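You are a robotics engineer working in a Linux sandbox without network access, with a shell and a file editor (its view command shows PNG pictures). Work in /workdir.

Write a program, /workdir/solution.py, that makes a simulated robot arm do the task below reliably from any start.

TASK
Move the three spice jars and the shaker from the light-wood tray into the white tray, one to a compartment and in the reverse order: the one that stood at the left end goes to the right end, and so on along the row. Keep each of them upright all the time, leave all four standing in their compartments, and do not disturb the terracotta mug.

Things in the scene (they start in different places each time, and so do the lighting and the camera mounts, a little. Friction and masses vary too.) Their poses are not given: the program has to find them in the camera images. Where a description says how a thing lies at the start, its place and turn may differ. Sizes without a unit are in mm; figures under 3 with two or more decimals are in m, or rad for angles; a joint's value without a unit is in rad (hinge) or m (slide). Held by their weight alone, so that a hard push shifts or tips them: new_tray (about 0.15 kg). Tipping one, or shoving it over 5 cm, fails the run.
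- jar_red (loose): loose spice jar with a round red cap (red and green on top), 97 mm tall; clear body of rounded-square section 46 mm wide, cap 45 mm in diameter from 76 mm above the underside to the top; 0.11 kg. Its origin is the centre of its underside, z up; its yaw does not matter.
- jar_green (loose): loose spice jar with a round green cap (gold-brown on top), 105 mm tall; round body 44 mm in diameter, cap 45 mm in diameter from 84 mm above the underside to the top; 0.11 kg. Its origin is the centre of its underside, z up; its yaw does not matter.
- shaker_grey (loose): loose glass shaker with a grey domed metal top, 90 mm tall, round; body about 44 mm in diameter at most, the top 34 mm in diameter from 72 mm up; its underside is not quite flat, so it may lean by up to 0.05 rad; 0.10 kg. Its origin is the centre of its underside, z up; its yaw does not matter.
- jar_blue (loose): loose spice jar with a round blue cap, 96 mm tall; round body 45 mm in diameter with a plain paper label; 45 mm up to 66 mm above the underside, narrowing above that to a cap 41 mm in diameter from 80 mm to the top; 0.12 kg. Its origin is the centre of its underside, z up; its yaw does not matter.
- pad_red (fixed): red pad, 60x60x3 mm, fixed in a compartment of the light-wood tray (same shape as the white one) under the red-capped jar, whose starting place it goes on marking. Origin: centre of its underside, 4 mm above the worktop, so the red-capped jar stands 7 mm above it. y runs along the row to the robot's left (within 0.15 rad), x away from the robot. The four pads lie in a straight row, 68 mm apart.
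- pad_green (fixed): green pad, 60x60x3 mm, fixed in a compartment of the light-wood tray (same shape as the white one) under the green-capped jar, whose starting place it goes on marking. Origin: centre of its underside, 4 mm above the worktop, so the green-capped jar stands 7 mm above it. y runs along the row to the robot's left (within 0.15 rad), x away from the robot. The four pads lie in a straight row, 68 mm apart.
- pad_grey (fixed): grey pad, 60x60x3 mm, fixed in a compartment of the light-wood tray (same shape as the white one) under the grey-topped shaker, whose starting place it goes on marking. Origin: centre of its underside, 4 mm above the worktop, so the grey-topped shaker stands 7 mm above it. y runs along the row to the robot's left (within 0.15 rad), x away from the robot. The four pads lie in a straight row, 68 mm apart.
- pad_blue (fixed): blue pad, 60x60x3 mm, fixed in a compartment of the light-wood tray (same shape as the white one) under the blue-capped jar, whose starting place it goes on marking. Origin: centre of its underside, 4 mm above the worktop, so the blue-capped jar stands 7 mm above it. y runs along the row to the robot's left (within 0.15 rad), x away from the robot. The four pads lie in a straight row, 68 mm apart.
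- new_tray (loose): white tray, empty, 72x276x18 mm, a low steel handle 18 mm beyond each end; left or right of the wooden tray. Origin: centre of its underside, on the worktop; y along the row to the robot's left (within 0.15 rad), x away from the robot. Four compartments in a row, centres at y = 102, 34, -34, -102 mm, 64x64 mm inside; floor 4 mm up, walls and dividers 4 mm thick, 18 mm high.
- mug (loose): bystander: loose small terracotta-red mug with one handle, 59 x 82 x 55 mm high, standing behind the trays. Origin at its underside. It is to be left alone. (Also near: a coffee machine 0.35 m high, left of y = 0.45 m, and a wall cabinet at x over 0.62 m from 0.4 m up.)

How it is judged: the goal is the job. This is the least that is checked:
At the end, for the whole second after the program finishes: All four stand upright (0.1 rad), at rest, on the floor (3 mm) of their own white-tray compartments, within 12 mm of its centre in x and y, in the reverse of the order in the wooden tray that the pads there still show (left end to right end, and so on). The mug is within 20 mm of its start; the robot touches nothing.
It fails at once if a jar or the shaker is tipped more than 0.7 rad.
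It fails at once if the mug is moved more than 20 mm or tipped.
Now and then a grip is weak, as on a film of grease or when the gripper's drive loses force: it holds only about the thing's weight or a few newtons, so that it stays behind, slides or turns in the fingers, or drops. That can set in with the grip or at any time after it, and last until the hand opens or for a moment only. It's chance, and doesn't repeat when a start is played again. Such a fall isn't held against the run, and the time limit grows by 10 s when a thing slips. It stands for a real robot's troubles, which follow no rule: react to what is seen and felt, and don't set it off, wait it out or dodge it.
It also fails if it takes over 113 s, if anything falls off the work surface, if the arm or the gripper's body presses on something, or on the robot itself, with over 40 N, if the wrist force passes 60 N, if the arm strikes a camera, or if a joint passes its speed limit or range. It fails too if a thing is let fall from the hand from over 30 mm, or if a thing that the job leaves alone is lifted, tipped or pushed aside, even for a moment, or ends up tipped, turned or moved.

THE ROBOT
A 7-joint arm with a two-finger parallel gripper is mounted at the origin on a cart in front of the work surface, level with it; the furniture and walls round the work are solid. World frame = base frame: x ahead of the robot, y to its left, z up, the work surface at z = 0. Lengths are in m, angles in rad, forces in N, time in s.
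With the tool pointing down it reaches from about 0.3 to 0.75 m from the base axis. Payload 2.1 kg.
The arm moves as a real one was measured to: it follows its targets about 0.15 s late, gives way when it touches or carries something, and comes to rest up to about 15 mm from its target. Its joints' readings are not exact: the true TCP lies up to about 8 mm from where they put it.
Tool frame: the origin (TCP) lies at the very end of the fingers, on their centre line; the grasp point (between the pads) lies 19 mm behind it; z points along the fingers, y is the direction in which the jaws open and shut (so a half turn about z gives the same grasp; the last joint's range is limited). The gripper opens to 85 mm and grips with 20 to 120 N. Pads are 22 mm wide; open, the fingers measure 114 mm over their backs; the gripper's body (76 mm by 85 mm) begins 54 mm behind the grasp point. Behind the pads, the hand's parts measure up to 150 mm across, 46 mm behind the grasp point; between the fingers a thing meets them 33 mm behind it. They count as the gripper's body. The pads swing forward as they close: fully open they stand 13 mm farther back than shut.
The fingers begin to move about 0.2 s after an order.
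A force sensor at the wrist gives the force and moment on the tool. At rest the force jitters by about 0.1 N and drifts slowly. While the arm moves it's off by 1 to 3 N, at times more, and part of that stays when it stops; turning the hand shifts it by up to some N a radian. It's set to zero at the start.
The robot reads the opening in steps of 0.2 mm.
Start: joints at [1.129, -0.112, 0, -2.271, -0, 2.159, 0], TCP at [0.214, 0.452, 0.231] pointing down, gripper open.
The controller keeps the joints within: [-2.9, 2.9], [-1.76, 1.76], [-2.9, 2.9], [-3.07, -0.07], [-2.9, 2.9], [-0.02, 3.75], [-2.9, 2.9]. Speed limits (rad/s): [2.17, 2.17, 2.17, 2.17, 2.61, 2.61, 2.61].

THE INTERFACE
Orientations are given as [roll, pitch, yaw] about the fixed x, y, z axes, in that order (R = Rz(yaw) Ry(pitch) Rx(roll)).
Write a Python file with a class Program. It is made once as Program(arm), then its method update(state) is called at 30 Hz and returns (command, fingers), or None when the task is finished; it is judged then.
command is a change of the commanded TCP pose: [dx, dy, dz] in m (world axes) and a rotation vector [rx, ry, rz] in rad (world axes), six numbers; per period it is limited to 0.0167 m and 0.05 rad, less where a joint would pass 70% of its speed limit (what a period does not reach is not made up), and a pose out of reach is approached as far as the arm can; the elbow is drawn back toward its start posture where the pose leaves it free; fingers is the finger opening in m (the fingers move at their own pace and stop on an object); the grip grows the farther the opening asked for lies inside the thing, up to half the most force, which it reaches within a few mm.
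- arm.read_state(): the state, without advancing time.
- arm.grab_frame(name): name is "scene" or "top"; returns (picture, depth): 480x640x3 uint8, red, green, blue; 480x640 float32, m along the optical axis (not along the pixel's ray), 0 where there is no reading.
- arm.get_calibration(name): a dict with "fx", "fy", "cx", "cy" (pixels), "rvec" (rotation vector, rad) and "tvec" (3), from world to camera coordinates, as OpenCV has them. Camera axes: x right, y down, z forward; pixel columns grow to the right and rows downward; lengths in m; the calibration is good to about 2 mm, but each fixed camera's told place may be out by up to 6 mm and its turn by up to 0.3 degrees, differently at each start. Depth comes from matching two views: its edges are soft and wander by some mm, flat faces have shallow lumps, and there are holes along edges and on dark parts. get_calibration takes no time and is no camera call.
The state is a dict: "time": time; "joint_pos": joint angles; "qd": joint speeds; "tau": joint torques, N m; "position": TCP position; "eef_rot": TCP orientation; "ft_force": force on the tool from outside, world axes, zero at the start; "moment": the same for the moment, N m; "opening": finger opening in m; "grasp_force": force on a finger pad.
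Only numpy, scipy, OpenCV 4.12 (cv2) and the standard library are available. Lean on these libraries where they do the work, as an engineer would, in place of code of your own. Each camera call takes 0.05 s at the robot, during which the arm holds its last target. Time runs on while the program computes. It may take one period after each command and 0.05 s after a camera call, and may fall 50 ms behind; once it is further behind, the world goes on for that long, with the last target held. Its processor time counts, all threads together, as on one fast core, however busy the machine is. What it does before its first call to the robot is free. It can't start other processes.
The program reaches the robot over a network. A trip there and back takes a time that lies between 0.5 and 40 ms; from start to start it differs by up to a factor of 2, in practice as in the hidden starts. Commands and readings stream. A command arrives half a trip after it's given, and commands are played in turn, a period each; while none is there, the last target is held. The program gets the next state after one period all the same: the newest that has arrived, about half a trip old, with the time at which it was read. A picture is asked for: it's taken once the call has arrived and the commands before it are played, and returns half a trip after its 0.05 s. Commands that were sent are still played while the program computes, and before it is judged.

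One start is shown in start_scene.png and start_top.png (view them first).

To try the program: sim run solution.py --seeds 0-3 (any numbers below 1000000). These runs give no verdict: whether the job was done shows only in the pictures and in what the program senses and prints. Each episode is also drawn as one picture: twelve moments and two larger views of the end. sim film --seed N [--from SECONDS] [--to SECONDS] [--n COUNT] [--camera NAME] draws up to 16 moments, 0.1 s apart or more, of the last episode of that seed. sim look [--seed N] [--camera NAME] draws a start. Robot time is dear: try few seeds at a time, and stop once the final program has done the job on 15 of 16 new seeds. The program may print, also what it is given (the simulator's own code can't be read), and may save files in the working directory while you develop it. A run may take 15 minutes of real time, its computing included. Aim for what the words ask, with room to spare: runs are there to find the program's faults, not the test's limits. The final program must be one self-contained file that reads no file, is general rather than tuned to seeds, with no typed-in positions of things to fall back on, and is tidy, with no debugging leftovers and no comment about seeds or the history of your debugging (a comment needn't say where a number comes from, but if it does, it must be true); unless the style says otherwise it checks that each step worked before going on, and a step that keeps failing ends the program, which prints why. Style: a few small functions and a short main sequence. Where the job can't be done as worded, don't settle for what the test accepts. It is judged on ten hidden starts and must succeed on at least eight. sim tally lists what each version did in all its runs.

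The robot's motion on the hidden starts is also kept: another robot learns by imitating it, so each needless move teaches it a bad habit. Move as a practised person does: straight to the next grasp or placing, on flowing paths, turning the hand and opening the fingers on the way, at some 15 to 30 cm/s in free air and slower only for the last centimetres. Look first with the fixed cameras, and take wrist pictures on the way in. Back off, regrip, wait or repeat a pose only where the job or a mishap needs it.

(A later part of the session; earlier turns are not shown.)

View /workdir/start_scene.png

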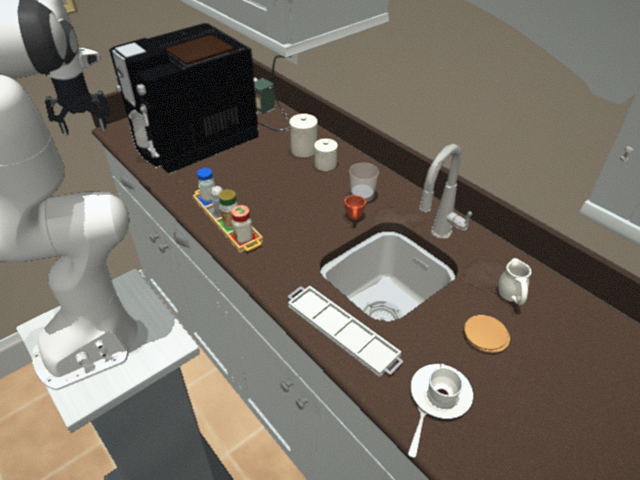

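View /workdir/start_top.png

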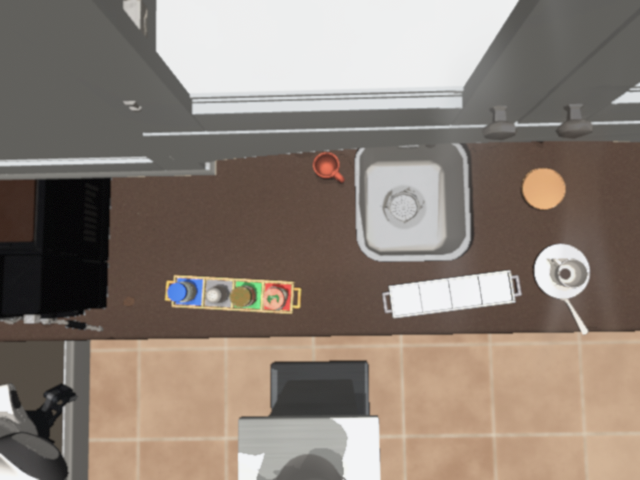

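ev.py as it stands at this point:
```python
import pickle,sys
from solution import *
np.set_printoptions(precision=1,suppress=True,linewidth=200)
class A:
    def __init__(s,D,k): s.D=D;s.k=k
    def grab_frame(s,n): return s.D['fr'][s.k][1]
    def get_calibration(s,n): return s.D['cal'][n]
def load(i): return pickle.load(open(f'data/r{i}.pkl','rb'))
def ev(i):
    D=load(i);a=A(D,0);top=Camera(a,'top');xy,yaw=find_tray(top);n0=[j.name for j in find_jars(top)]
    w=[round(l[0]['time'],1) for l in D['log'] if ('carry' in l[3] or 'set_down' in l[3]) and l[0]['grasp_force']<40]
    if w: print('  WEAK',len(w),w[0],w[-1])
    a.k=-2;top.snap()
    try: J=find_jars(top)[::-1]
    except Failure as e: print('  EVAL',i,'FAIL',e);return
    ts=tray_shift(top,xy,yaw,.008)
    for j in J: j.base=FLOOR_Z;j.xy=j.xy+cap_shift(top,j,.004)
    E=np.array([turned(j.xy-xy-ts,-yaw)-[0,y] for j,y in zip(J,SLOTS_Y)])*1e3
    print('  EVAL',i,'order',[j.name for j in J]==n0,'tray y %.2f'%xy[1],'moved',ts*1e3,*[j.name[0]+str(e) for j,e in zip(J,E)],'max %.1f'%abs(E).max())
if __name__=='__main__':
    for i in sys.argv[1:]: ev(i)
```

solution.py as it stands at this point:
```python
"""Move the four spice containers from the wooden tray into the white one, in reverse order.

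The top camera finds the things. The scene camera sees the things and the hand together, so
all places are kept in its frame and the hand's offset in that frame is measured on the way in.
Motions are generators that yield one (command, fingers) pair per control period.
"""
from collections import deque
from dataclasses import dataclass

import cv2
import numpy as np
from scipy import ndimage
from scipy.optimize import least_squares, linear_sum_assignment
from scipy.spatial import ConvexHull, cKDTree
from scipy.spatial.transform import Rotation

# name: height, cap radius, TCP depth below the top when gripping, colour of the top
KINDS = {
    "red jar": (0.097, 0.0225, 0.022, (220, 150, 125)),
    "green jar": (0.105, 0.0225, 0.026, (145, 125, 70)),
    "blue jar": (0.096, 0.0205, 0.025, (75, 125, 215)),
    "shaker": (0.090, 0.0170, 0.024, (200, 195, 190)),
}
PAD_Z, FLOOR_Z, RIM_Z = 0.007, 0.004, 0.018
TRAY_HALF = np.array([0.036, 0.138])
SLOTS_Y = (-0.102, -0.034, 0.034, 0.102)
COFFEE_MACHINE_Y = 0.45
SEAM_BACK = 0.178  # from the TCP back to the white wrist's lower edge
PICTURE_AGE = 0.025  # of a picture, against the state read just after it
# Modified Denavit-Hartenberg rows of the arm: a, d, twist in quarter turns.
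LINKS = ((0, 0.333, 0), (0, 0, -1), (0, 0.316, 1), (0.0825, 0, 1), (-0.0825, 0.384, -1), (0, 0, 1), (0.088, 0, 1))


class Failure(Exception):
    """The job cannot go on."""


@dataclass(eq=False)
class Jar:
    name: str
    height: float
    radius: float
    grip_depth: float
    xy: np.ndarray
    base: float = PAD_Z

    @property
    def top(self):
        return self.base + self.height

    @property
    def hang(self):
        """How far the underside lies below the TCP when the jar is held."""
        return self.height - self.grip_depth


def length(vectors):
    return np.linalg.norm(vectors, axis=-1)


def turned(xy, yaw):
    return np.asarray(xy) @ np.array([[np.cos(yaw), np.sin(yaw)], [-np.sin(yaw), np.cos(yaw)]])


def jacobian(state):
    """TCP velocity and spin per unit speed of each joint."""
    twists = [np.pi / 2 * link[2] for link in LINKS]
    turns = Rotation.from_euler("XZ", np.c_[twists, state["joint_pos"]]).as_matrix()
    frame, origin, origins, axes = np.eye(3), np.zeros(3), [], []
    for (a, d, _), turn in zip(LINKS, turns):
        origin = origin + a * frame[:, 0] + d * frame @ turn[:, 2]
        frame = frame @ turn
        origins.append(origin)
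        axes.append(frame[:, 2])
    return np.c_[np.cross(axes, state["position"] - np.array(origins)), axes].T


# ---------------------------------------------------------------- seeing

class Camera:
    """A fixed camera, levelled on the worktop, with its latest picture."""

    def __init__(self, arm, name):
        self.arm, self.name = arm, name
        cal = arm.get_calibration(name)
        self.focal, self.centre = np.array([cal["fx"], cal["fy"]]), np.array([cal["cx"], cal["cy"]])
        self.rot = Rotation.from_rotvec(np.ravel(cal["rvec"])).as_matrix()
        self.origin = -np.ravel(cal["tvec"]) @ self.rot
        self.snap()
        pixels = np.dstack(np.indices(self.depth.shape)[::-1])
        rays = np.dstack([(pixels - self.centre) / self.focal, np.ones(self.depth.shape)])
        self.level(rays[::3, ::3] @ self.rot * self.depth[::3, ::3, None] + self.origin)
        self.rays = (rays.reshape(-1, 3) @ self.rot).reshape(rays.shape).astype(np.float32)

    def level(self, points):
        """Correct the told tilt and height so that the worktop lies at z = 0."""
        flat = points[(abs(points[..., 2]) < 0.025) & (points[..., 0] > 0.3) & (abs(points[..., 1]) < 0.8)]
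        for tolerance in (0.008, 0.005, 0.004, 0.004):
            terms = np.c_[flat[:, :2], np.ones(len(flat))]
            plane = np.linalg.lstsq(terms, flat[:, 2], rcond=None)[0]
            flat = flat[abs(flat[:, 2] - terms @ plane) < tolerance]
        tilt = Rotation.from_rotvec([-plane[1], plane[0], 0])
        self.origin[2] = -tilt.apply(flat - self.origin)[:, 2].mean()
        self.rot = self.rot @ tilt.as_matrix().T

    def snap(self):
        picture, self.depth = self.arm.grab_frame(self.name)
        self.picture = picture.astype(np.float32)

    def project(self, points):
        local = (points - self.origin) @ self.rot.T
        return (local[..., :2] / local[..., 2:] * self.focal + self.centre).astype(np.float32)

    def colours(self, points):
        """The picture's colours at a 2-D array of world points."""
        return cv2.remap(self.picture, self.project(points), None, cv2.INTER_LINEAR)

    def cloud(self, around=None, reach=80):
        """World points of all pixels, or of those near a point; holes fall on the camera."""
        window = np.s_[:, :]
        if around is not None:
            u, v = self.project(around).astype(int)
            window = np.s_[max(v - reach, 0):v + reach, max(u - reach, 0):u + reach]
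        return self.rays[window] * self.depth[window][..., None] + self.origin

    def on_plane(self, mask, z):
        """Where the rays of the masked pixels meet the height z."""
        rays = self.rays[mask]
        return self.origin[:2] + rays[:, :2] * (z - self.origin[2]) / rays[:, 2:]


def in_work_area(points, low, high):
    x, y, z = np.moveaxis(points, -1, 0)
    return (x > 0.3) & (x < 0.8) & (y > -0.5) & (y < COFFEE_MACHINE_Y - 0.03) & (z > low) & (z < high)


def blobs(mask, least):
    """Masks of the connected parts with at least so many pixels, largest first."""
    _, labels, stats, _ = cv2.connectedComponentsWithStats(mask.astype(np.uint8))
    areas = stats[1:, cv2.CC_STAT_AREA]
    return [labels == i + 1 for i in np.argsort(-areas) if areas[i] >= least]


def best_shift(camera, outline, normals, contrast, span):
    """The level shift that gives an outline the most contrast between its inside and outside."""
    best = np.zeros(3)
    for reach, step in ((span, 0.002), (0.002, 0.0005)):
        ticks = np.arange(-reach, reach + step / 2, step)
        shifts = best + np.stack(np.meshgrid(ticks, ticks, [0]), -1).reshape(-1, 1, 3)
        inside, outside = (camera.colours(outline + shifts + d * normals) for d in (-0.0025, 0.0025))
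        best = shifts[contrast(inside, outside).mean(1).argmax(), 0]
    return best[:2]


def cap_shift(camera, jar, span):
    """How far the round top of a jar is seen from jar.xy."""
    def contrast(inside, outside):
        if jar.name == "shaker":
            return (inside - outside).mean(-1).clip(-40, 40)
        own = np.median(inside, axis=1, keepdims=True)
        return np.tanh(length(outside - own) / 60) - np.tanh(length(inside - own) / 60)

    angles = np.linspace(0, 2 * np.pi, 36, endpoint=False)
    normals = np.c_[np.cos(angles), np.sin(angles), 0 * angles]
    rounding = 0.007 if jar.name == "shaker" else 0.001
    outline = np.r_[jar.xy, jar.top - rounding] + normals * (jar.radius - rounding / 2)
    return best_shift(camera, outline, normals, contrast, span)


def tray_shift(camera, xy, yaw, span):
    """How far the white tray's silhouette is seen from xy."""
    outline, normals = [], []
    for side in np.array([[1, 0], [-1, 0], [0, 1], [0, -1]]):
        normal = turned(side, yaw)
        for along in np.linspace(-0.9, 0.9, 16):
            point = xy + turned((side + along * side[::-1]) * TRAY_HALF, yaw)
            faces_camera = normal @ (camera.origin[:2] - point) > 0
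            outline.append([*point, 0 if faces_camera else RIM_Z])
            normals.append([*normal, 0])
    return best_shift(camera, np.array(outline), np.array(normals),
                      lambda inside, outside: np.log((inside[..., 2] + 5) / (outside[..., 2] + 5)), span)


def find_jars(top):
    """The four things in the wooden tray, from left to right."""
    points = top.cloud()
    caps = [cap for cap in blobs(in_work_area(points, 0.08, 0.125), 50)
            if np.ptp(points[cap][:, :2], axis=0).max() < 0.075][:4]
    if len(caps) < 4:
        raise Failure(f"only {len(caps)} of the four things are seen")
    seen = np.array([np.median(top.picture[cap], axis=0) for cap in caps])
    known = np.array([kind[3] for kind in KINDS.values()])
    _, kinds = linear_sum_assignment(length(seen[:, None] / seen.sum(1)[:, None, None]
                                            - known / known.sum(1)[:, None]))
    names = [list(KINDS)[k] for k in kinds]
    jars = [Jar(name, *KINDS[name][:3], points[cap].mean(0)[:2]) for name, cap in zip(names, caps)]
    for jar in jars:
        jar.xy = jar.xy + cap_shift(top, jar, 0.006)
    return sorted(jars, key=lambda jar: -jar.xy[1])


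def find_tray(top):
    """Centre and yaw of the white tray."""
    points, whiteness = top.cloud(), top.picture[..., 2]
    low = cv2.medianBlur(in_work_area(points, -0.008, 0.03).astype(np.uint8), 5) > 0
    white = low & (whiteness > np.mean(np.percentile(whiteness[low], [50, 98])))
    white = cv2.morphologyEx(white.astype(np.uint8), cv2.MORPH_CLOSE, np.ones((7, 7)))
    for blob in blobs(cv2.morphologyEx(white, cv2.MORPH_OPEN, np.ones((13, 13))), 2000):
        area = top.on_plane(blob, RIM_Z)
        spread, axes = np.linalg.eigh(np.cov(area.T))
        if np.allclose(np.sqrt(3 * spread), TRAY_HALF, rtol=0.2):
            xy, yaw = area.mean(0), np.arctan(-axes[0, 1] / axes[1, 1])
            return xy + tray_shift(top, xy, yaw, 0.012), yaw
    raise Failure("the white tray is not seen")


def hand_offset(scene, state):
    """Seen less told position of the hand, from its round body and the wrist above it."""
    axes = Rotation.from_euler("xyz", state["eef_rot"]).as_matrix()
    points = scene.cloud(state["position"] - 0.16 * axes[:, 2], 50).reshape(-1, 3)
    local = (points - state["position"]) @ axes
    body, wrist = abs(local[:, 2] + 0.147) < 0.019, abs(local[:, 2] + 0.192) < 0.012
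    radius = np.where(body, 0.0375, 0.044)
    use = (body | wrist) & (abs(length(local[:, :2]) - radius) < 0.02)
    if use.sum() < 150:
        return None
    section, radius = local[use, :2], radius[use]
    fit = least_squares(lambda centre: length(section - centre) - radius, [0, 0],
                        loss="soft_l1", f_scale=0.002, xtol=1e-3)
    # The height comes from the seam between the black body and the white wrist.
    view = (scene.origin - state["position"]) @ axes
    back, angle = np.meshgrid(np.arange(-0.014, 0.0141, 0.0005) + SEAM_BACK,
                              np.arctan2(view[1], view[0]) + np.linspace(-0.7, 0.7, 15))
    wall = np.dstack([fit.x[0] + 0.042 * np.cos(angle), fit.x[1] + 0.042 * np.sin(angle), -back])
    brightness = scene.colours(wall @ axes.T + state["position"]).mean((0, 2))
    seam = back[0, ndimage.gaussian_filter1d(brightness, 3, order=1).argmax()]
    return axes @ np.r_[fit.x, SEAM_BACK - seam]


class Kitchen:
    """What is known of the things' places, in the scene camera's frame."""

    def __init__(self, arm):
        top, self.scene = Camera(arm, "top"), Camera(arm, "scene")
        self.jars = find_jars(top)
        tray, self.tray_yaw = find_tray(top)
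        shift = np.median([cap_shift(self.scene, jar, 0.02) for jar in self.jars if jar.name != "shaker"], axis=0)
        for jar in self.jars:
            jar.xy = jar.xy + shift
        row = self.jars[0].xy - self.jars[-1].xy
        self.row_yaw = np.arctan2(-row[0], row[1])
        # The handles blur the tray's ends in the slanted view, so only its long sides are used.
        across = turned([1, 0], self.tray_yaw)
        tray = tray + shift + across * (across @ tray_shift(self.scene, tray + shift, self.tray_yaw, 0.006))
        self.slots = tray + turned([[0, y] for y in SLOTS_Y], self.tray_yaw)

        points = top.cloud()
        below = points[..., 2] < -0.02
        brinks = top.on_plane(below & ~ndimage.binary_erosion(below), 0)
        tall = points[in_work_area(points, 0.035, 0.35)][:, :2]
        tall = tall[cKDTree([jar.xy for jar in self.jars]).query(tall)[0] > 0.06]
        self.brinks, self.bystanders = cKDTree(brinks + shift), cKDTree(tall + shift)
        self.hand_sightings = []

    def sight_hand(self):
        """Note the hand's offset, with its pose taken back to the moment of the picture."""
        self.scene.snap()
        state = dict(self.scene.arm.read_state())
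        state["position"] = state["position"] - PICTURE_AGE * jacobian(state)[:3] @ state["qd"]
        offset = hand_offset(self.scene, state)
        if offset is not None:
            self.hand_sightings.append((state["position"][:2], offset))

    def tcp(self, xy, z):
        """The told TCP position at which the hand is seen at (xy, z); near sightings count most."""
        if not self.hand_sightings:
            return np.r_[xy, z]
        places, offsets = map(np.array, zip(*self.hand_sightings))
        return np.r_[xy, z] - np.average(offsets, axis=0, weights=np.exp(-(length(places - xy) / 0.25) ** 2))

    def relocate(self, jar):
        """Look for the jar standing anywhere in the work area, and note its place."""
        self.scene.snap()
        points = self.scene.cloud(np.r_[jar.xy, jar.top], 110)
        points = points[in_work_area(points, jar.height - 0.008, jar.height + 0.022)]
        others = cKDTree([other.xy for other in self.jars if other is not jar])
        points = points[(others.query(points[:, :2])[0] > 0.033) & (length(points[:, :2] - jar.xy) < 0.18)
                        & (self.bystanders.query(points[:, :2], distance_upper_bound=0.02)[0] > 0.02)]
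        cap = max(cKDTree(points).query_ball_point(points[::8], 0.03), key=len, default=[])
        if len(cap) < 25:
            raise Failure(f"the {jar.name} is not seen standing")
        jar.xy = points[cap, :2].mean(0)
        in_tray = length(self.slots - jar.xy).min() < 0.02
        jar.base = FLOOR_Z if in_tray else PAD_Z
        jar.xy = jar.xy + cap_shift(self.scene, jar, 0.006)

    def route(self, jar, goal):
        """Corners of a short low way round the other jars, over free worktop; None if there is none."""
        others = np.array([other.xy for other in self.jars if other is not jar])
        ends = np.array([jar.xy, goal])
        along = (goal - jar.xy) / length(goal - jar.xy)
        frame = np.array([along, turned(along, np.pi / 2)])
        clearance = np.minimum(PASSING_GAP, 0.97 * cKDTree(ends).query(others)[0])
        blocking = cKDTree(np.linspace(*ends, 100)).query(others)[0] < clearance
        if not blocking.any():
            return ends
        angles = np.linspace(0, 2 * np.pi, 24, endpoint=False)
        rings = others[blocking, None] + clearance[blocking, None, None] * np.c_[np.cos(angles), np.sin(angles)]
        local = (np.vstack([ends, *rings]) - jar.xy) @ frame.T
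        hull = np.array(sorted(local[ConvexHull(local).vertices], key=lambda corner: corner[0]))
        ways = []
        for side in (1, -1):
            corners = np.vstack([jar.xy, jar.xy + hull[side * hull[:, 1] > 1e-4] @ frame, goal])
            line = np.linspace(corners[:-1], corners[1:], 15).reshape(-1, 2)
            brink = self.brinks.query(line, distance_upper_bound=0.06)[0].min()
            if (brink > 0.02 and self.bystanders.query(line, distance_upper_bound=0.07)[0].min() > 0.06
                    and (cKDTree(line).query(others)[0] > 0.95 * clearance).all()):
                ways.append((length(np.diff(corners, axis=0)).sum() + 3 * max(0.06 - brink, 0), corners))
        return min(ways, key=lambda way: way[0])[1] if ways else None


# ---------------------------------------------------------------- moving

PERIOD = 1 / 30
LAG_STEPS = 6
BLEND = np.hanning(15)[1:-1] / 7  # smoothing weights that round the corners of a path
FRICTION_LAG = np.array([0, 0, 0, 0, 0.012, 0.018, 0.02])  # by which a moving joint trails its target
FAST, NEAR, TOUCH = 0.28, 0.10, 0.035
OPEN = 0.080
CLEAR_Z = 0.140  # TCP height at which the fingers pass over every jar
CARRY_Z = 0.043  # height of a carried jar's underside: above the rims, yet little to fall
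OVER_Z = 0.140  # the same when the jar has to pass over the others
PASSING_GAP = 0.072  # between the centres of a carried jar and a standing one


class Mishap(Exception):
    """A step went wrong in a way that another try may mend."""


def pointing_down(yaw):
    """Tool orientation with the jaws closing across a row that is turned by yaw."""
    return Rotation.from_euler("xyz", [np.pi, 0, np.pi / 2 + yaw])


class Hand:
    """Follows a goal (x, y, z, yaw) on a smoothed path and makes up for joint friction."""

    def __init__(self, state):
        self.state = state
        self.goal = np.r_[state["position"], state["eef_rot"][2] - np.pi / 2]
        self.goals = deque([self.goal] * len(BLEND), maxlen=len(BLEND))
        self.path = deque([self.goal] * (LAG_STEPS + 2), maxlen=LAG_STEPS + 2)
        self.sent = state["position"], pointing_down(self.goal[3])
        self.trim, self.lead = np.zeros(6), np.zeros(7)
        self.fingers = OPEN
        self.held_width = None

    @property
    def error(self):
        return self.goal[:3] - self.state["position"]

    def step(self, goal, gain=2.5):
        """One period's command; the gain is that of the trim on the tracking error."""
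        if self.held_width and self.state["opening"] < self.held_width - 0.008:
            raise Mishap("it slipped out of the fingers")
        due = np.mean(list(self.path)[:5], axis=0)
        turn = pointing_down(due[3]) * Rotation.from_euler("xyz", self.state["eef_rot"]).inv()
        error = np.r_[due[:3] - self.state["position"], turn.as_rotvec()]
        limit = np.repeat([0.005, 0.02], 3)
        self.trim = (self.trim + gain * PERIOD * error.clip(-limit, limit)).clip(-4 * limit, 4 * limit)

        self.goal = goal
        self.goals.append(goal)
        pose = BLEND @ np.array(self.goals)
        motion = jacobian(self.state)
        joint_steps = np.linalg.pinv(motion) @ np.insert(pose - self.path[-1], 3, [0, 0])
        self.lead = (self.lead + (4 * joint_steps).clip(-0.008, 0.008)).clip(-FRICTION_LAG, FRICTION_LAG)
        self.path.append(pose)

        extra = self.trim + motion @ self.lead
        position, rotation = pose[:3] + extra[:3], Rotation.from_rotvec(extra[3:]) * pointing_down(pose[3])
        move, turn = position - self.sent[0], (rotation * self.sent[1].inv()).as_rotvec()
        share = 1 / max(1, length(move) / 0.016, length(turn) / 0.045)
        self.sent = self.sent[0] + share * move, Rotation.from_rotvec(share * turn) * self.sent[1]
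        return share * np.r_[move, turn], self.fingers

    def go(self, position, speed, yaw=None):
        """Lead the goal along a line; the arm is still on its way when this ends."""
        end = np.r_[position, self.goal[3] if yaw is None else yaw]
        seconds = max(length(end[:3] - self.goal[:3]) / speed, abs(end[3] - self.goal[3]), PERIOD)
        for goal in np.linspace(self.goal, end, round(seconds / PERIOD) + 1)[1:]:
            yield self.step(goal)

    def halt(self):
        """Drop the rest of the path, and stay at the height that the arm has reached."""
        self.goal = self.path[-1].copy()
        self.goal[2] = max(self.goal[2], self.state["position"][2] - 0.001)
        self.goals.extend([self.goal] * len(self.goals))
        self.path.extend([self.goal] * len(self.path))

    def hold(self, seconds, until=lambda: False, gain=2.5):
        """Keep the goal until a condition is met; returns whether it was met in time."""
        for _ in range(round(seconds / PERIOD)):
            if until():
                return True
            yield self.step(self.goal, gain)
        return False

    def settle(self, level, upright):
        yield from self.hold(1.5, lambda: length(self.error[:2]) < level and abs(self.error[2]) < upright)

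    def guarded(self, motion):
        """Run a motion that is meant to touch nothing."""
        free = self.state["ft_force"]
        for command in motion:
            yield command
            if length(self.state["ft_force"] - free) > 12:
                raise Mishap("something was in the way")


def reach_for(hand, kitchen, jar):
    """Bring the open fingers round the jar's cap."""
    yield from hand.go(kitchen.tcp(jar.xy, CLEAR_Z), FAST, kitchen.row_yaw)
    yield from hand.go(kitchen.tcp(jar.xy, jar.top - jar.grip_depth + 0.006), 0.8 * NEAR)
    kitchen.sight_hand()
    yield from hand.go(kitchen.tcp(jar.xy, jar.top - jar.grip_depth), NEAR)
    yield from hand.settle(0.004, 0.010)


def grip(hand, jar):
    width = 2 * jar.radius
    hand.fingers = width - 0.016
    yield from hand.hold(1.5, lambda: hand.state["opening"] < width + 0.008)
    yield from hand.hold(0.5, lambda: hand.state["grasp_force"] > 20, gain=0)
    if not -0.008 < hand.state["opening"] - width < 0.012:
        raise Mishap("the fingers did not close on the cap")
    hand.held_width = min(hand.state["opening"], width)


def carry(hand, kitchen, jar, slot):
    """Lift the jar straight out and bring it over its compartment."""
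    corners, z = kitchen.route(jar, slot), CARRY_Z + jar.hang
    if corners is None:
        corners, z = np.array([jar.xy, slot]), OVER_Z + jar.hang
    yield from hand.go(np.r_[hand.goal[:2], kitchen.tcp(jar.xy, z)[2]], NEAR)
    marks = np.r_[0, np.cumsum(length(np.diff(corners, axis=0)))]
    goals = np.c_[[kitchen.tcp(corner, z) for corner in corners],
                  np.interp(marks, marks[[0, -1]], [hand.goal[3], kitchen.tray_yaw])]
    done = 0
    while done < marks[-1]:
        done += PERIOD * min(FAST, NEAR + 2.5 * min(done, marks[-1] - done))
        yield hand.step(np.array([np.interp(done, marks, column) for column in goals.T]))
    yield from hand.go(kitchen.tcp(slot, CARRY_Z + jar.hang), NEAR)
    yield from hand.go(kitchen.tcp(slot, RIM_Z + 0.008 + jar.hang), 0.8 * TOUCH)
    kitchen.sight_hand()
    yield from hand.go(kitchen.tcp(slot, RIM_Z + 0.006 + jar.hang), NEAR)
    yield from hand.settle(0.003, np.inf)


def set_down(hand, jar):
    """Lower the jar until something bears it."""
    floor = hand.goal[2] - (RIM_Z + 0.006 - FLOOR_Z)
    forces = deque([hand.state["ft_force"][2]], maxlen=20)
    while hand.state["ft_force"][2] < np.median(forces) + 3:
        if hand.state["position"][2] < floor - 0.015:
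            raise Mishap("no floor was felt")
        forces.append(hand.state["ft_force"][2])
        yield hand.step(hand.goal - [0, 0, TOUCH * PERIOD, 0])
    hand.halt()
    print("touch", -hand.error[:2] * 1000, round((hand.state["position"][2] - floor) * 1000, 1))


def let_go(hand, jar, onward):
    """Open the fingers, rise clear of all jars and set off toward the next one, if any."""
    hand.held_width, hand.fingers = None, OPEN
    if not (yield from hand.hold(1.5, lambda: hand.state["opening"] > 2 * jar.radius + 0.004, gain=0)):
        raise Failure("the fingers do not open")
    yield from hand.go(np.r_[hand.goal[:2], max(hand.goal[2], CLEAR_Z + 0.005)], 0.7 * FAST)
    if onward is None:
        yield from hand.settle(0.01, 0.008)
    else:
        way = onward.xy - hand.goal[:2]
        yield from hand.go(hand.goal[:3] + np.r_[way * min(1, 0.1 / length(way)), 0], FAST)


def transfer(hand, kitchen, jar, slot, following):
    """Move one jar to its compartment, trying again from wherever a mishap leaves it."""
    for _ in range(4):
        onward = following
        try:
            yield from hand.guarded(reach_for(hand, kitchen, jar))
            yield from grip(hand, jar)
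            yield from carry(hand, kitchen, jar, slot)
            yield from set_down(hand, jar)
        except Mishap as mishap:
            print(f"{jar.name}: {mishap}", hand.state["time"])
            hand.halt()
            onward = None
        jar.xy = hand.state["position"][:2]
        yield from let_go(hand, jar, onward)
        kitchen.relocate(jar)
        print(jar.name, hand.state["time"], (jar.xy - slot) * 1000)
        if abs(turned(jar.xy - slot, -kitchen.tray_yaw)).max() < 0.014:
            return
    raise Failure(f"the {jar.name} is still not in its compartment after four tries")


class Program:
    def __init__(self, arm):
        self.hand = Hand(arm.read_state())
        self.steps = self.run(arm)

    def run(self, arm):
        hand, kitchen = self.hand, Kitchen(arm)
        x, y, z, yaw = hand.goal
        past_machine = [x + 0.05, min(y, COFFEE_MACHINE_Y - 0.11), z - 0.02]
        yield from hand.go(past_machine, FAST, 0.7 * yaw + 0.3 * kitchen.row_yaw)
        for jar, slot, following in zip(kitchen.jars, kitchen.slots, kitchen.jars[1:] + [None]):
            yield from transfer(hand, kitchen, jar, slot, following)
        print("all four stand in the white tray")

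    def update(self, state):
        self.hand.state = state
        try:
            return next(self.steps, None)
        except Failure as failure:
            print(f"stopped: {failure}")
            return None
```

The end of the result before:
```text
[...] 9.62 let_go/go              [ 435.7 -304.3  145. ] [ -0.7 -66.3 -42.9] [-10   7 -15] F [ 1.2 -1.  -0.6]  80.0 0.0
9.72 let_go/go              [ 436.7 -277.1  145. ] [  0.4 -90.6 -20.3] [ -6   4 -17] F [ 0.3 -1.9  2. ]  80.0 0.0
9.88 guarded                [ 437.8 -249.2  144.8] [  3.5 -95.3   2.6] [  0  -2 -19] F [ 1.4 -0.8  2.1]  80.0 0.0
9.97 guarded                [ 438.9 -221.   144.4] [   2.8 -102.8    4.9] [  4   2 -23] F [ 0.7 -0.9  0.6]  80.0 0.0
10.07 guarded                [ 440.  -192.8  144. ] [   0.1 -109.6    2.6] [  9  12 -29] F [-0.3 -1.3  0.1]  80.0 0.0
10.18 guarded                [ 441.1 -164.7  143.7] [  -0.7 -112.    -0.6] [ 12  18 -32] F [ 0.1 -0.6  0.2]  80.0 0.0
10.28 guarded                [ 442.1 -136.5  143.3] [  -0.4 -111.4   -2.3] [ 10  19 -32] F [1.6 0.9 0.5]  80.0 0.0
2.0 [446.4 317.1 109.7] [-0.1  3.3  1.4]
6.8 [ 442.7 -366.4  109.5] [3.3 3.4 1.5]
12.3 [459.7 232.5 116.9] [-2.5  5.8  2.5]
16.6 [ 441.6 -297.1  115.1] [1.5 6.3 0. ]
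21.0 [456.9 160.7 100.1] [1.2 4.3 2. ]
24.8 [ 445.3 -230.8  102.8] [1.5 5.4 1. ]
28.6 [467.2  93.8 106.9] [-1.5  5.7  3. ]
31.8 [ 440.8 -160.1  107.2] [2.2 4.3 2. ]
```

```bash
cd /workdir; python3 - <<'E'
s=open('solution.py').read()
def rep(a,b):
    global s
    assert s.count(a)==1,a
    s=s.replace(a,b)
def between(a,b,t):
    global s
    i=s.index(a);j=s.index(b,i);s=s[:i]+t+s[j:]
between("# name: height","PAD_Z,",'''# name: height, cap radius, body radius in the depth image, TCP depth below the top when held, top's colour
KINDS = {
    "red jar": (0.097, 0.0225, 0.0245, 0.023, (220, 150, 125)),
    "green jar": (0.105, 0.0225, 0.0225, 0.027, (145, 125, 70)),
    "blue jar": (0.096, 0.0205, 0.0215, 0.025, (75, 125, 215)),
    "shaker": (0.090, 0.0170, 0.0185, 0.028, (200, 195, 190)),
}
''')
rep("    radius: float\n","    radius: float\n    body_radius: float\n")
rep("kind[3] for","kind[-1] for");rep("KINDS[name][:3]","KINDS[name][:-1]")
between("    rounding = 0.007","    return best_shift",'''    below, inset = (0.015, 0.003) if jar.name == "shaker" else (0.001, 0.0005)
    outline = np.r_[jar.xy, jar.top - below] + normals * (jar.radius - inset)
''')
between("def hand_offset","    axes = Rot",'''def circle_centre(points, radius, guess):
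    return least_squares(lambda centre: length(points - centre) - radius, guess,
                         loss="soft_l1", f_scale=0.002, ftol=1e-4).x


def hand_offset(scene, state):
    """Seen less told position of the hand, from its round body and the wrist above it."""
''')
between("    section, radius =","    # The height comes","    centre = circle_centre(local[use, :2], radius[use], [0, 0])\n")
s=s.replace("fit.x","centre")
rep("        self.hand_sightings = []\n",'''        self.spots = self.standing_spots()
        self.hand_sightings = []

    def standing_spots(self):
        """Places (x, y, floor height) that can take a jar: the compartments and the free worktop."""
        homes = np.array([jar.xy for jar in self.jars])
        low, high = np.percentile(np.vstack([homes, self.slots]), [0, 100], axis=0)
        grid = np.mgrid[low[0] - 0.1:high[0] + 0.1:0.01, low[1]:high[1]:0.01].reshape(2, -1).T
        free = self.worktop.query(grid, distance_upper_bound=0.01)[0] < 0.01
        for hazards, gap in ((self.brinks, 0.035), (self.bystanders, 0.09)):
            free &= hazards.query(grid, distance_upper_bound=gap)[0] > gap
        for row, yaw in ((homes, self.row_yaw), (self.slots, self.tray_yaw)):
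            free &= (abs(turned(grid - row.mean(0), -yaw)) > TRAY_HALF + [0.038, 0.058]).any(1)
        return np.vstack([np.c_[xy, np.full(len(xy), z)]
                          for xy, z in ((homes, PAD_Z), (self.slots, FLOOR_Z), (grid[free], 0))])

    def others(self, jar):
        return cKDTree([other.xy for other in self.jars if other is not jar])

    def nearest_spot(self, jar, xy):
        """The nearest vacant spot, with room for the fingers beside the other jars."""
        room = np.where(self.spots[:, 2] > 0, 0.05, 0.085)
        vacant = self.spots[self.others(jar).query(self.spots[:, :2])[0] > room]
        return vacant[length(vacant[:, :2] - xy).argmin()]
''')
rep("        self.spots = self.st","        self.worktop = cKDTree(points[in_work_area(points, -0.008, 0.008)][::5, :2] + shift)\n        self.spots = self.st")
rep('''offset))

    def tcp''','''offset))
        return state

    def tcp''')
rep('"""Note the hand\'s offset, with its pose taken back to the moment of the picture."""','"""Note the hand\'s offset in a new picture; returns the state at the picture\'s moment."""')
between("    def relocate","    def route",'''    def body_centre(self, jar, xy, low, high):
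        """Centre of the jar's wall between two heights, near xy; None if too little of it shows."""
        points = self.scene.cloud(np.r_[xy, (low + high) / 2], 40)
        wall = points[in_work_area(points, low, high)][:, :2]
        view = (xy - self.scene.origin[:2]) / length(xy - self.scene.origin[:2])
        wall = wall[(length(wall - xy) < 0.045) & (self.others(jar).query(wall)[0] > 0.035)]
        for _ in range(2):
            front = wall[((wall - xy) @ view < 0.008) & (length(wall - xy) < 0.04)]
            if len(front) < 40:
                return None
            xy = circle_centre(front, jar.body_radius, xy)
        return xy

    def grip_offset(self, jar):
        """How far the held jar's body is seen off the hand's centre line."""
        state = self.sight_hand()
        seen = 2 * state["position"] - self.tcp(state["position"][:2], state["position"][2])
        middle = seen + Rotation.from_euler("xyz", state["eef_rot"]).apply([0, 0, jar.hang / 2])
        low = max(seen[2] - jar.hang, RIM_Z) + 0.008
        centre = self.body_centre(jar, middle[:2], low, seen[2] - 0.006)
        return np.zeros(2) if centre is None else centre - middle[:2]

    def relocate(self, jar):
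        """Look for the jar standing at or near the place where it was left, and note where it is."""
        self.scene.snap()
        points = self.scene.cloud(np.r_[jar.xy, jar.top], 110)
        points = points[in_work_area(points, jar.height - 0.008, jar.height + 0.02)]
        points = points[(self.others(jar).query(points[:, :2])[0] > 0.038)
                        & (length(points[:, :2] - jar.xy) < 0.18)
                        & (self.bystanders.query(points[:, :2], distance_upper_bound=0.02)[0] > 0.02)]
        cap = max(cKDTree(points).query_ball_point(points[::8], 0.03), key=len, default=[])
        if len(cap) >= 40:
            xy = points[cap, :2].mean(0)
            centre = self.body_centre(jar, xy, jar.height - 0.05, jar.height - 0.01)
            jar.xy = xy if centre is None else centre
        elif self.scene.sees_past(np.r_[jar.xy, jar.height - 0.012]):
            raise Failure(f"the {jar.name} is no longer standing")
        jar.base = self.nearest_spot(jar, jar.xy)[2]

''')
rep("        others = np.array([other.xy for other in self.jars if other is not jar])\n","        others = self.others(jar).data\n")
rep("    def on_plane(",'''    def sees_past(self, point):
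        """Whether the view goes on well beyond a point, so that nothing is at it or hides it."""
        beyond = length(self.cloud(point, 2) - self.origin) - length(point - self.origin)
        return np.median(beyond) > 0.03

    def on_plane(''')
between("    def tcp(","    def body_centre",'''    def offset(self, xy):
        """Seen less told position of the hand near xy; near sightings count most."""
        if not self.hand_sightings:
            return np.zeros(3)
        places, offsets = map(np.array, zip(*self.hand_sightings))
        return np.average(offsets, axis=0, weights=np.exp(-(length(places - xy) / 0.25) ** 2))

    def tcp(self, xy, z):
        """The told TCP position at which the hand is seen at (xy, z)."""
        return np.r_[xy, z] - self.offset(xy)

''')
rep('''2 * state["position"] - self.tcp(state["position"][:2], state["position"][2])''','''state["position"] + self.offset(state["position"][:2])''')
rep("OPEN = 0.080","OPEN = 0.076");rep("0.10, 0.035","0.10, 0.03")
rep('''        self.trim = (self.trim + gain * PERIOD * error.clip(-limit, limit)).clip(-4 * limit, 4 * limit)
''','''        calm = 1 / (1 + (length(self.path[-1][:2] - self.path[0][:2]) / 0.015) ** 2)
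        self.trim += gain * PERIOD * (calm * error.clip(-limit, limit) - (1 - calm) * self.trim)
        self.trim = self.trim.clip(-4 * limit, 4 * limit)
''')
rep('''    def step(self, goal''','''    def sense(self, state):
        """Take a new state; the path stood still for any periods that a picture took."""
        missed = round((state["time"] - self.state["time"]) / PERIOD) - 1
        self.path.extend([self.path[-1]] * missed)
        self.state = state

    def step(self, goal''')
rep("self.hand.state = state","self.hand.sense(state)")
rep('''

def reach_for''','''
    def while_firm(self, motion):
        """Run a motion unless the grip turns weak and stays so; returns whether it was finished."""
        weak_steps = 0
        for command in motion:
            yield command
            weak_steps = weak_steps + 1 if self.state["grasp_force"] < FIRM_GRIP else 0
            if weak_steps >= 4:
                self.halt()
                return False
        return True


def reach_for''')
rep('["grasp_force"] > 20','["grasp_force"] > FIRM_GRIP');rep("OPEN = 0.076","OPEN = 0.076\nFIRM_GRIP = 20")
between("    yield from hand.go(kitchen.tcp(slot, RIM_Z + 0.008","def let_go",'''    yield from hand.go(kitchen.tcp(slot, RIM_Z + 0.008 + jar.hang), TOUCH)


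def lower(hand, floor):
    """Go down until something bears the jar; returns how far above the expected TCP height that is."""
    forces = deque([hand.state["ft_force"][2]], maxlen=20)
    while hand.state["ft_force"][2] < np.median(forces) + 3 and hand.state["position"][2] > floor - 0.007:
        if hand.goal[2] < floor - 0.035:
            raise Mishap("it does not go down")
        forces.append(hand.state["ft_force"][2])
        yield hand.step(hand.goal - [0, 0, TOUCH * PERIOD, 0])
    hand.halt()
    return hand.state["position"][2] - floor


def set_down(hand, kitchen, jar, spot):
    """Centre the jar on a spot and stand it there, lifting it again if it comes down on a rim."""
    offset = kitchen.grip_offset(jar)
    print("  inhand", offset * 1000)
    offset *= length(offset) / (length(offset) + 0.004)  # small offsets are mostly depth noise
    for attempt in range(4):
        floor = kitchen.tcp(spot[:2] - offset, spot[2] + jar.hang)
        yield from hand.go(np.r_[floor[:2], hand.goal[2]], NEAR)
        yield from hand.settle(0.005, np.inf)
        above = yield from lower(hand, floor[2])
        print("  touch", -hand.error[:2] * 1000, round(above * 1000, 1))
        if above < 0.006 or spot[2] == 0:
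            return
        offset = kitchen.grip_offset(jar)
        miss = hand.state["position"][:2] - kitchen.tcp(spot[:2] - offset, 0)[:2]
        if attempt and length(miss) < 0.005:
            return  # well centred, so it stands on the floor and has slid down in the fingers
        yield from hand.go(hand.goal[:3] + [0, 0, 0.008], NEAR)
        yield from hand.settle(0.005, 0.004)
    raise Failure(f"the {jar.name} keeps coming down on a rim")


def rescue(hand, kitchen, jar):
    """Stand a weakly held jar on the nearest spot before it slides out."""
    spot = kitchen.nearest_spot(jar, hand.goal[:2])
    print(f"{jar.name}: the grip is weak, setting it down", hand.state["time"], spot * 1000)
    yield from hand.go(np.r_[kitchen.tcp(spot[:2], 0)[:2], hand.goal[2]], FAST)
    yield from hand.settle(0.008, np.inf)
    yield from set_down(hand, kitchen, jar, spot)


''')
between("        onward = following\n","        except Mishap",'''        onward = None
        try:
            yield from hand.guarded(reach_for(hand, kitchen, jar))
            yield from grip(hand, jar)
            if (yield from hand.while_firm(carry(hand, kitchen, jar, slot))):
                yield from set_down(hand, kitchen, jar, np.r_[slot, FLOOR_Z])
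                onward = following
            else:
                yield from rescue(hand, kitchen, jar)
''')
rep('''            onward = None
        jar.xy = hand.state["position"][:2]
''','''        jar.xy = hand.state["position"][:2] + kitchen.offset(hand.goal[:2])[:2]
''')
rep("< 0.014:","< 0.011:")
rep("for _ in range(4):\n        onward","for _ in range(5):\n        onward");rep("after four tries","after five tries")
open('solution.py','w').write(s)
E
cat > rl.py <<'E'
from ev import *
import time
class B(A):
    def grab_frame(s,n): return s.D['fr'][0 if n=='top' else s.k][1]
E=[]
for s in map(int,sys.argv[1:]):
    D=load(s);a=B(D,1);t=time.process_time();K=Kitchen(a);t=time.process_time()-t;o=[];r=[]
    for j in K.jars:
        p=j.xy;j.xy=p+[.003,.003];K.relocate(j);o.append(j.name[0]+str((j.xy-p)*1e3));E.append(j.xy-p);j.xy=p
    for j,sl in zip(K.jars,K.slots): w=K.route(j,sl);r.append(None if w is None else len(w));j.xy=sl
    print(s,*o,len(K.spots),r,round(t,2))
print(np.mean(E,0)*1e3,np.std(E,0)*1e3)
E
python3 rl.py 1 2 3 4 5 6 7 8
python3 - <<'E'
s=open('/workdir/ev.py').read()
s=s.replace("    E=np.array([turned","""    for j in J:
        if j.name=='shaker':
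            an=np.linspace(0,6.28,36);n=np.c_[np.cos(an),np.sin(an),0*an];n=n[n[:,1]*np.sign(j.xy[1])<.3]
            j.xy=j.xy+best_shift(top,np.r_[j.xy,.024]+n*.0195,n,lambda i,o:(o-i).mean(-1).clip(-60,60),.01)
    E=np.array([turned""").replace("if w: print","if len(w)>1: print")
open('/workdir/ev.py','w').write(s)
E
python3 ev.py 1 2 3 4 5 6 8
```

```text
1 g[ 2.1 -1. ] r[ 1.9 -3.7] b[ 3.9 -0.8] s[ 2.6 -1.2] 317 [2, 8, 9, 10] 0.71
2 s[3. 3.] r[ 1.  -1.9] b[  0.6 -13.6] g[-0.1  4.3] 166 [10, 10, 8, 2] 0.71
3 r[-0.5  1.9] b[ 3.8 -0.2] g[-0.5  1.2] s[-0.1 -0.4] 221 [2, 9, 10, 11] 0.55
4 b[-0.2 -1.1] s[ 5.9 -5.7] g[ 2.3 -1.9] r[-0.1  0.8] 226 [11, 9, 8, 2] 0.42
5 s[-0.9  0.7] b[ 0.5 -0.7] g[0.8 0.3] r[1.6 1.4] 337 [2, 8, 9, 10] 0.59
6 r[ 4.6 -8.1] g[-1.4 -2.4] b[ 0.2 -1.2] s[3.  2.3] 93 [10, 10, 10, 2] 0.55
7 g[-1.4  1.2] b[ 1.6 -3.7] r[1.1 0.3] s[1.7 1.6] 289 [2, 8, 9, 9] 0.61
8 r[ 3.9 -2.5] g[ 1.7 -2.6] s[1.9 4.6] b[ 2.3 -2.4] 317 [8, 8, 7, 2] 0.46
[ 1.5 -1. ] [1.8 3.5]
  EVAL 1 order True tray y 0.21 moved [0. 0.] g[-1.5  1.3] r[-0.4 -2. ] b[ 0.8 -4.5] s[-0.1 -7.2] max 7.2
  WEAK 2 3.5 21.1
  EVAL 2 order True tray y -0.18 moved [0.5 0.5] s[-0.9 -4.7] r[ 3.1 -1.3] b[ 1.7 -2.4] g[ 0.3 -3.2] max 4.7
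  EVAL 3 order True tray y 0.17 moved [0. 0.] r[2.5 0.3] b[ 0.5 -2.6] g[-0.6 -5.6] s[-1.9 -9.1] max 9.1
  WEAK 78 13.6 32.3
  EVAL 4 order True tray y -0.26 moved [0.  0.5] b[-1.5 -0.2] s[-6.   1.7] g[-1.2  1.9] r[ 2.6 -1.6] max 6.0
  WEAK 5 4.2 26.8
  EVAL 5 order True tray y 0.23 moved [0.5 0. ] s[4.5 8.9] b[-0.5 -3.9] g[-0.7 -4. ] r[-1.6 -1.6] max 8.9
  WEAK 119 4.2 29.8
  EVAL 6 order True tray y -0.20 moved [0. 1.] r[-1.8 -5.4] g[-0.3  2.5] b[-0.6  1.7] s[1.9 4.3] max 5.4
  EVAL 8 order True tray y -0.27 moved [0. 0.] r[-1.8  2.3] g[0.6 3.2] s[0.5 3.8] b[0.7 0.7] max 3.8
```

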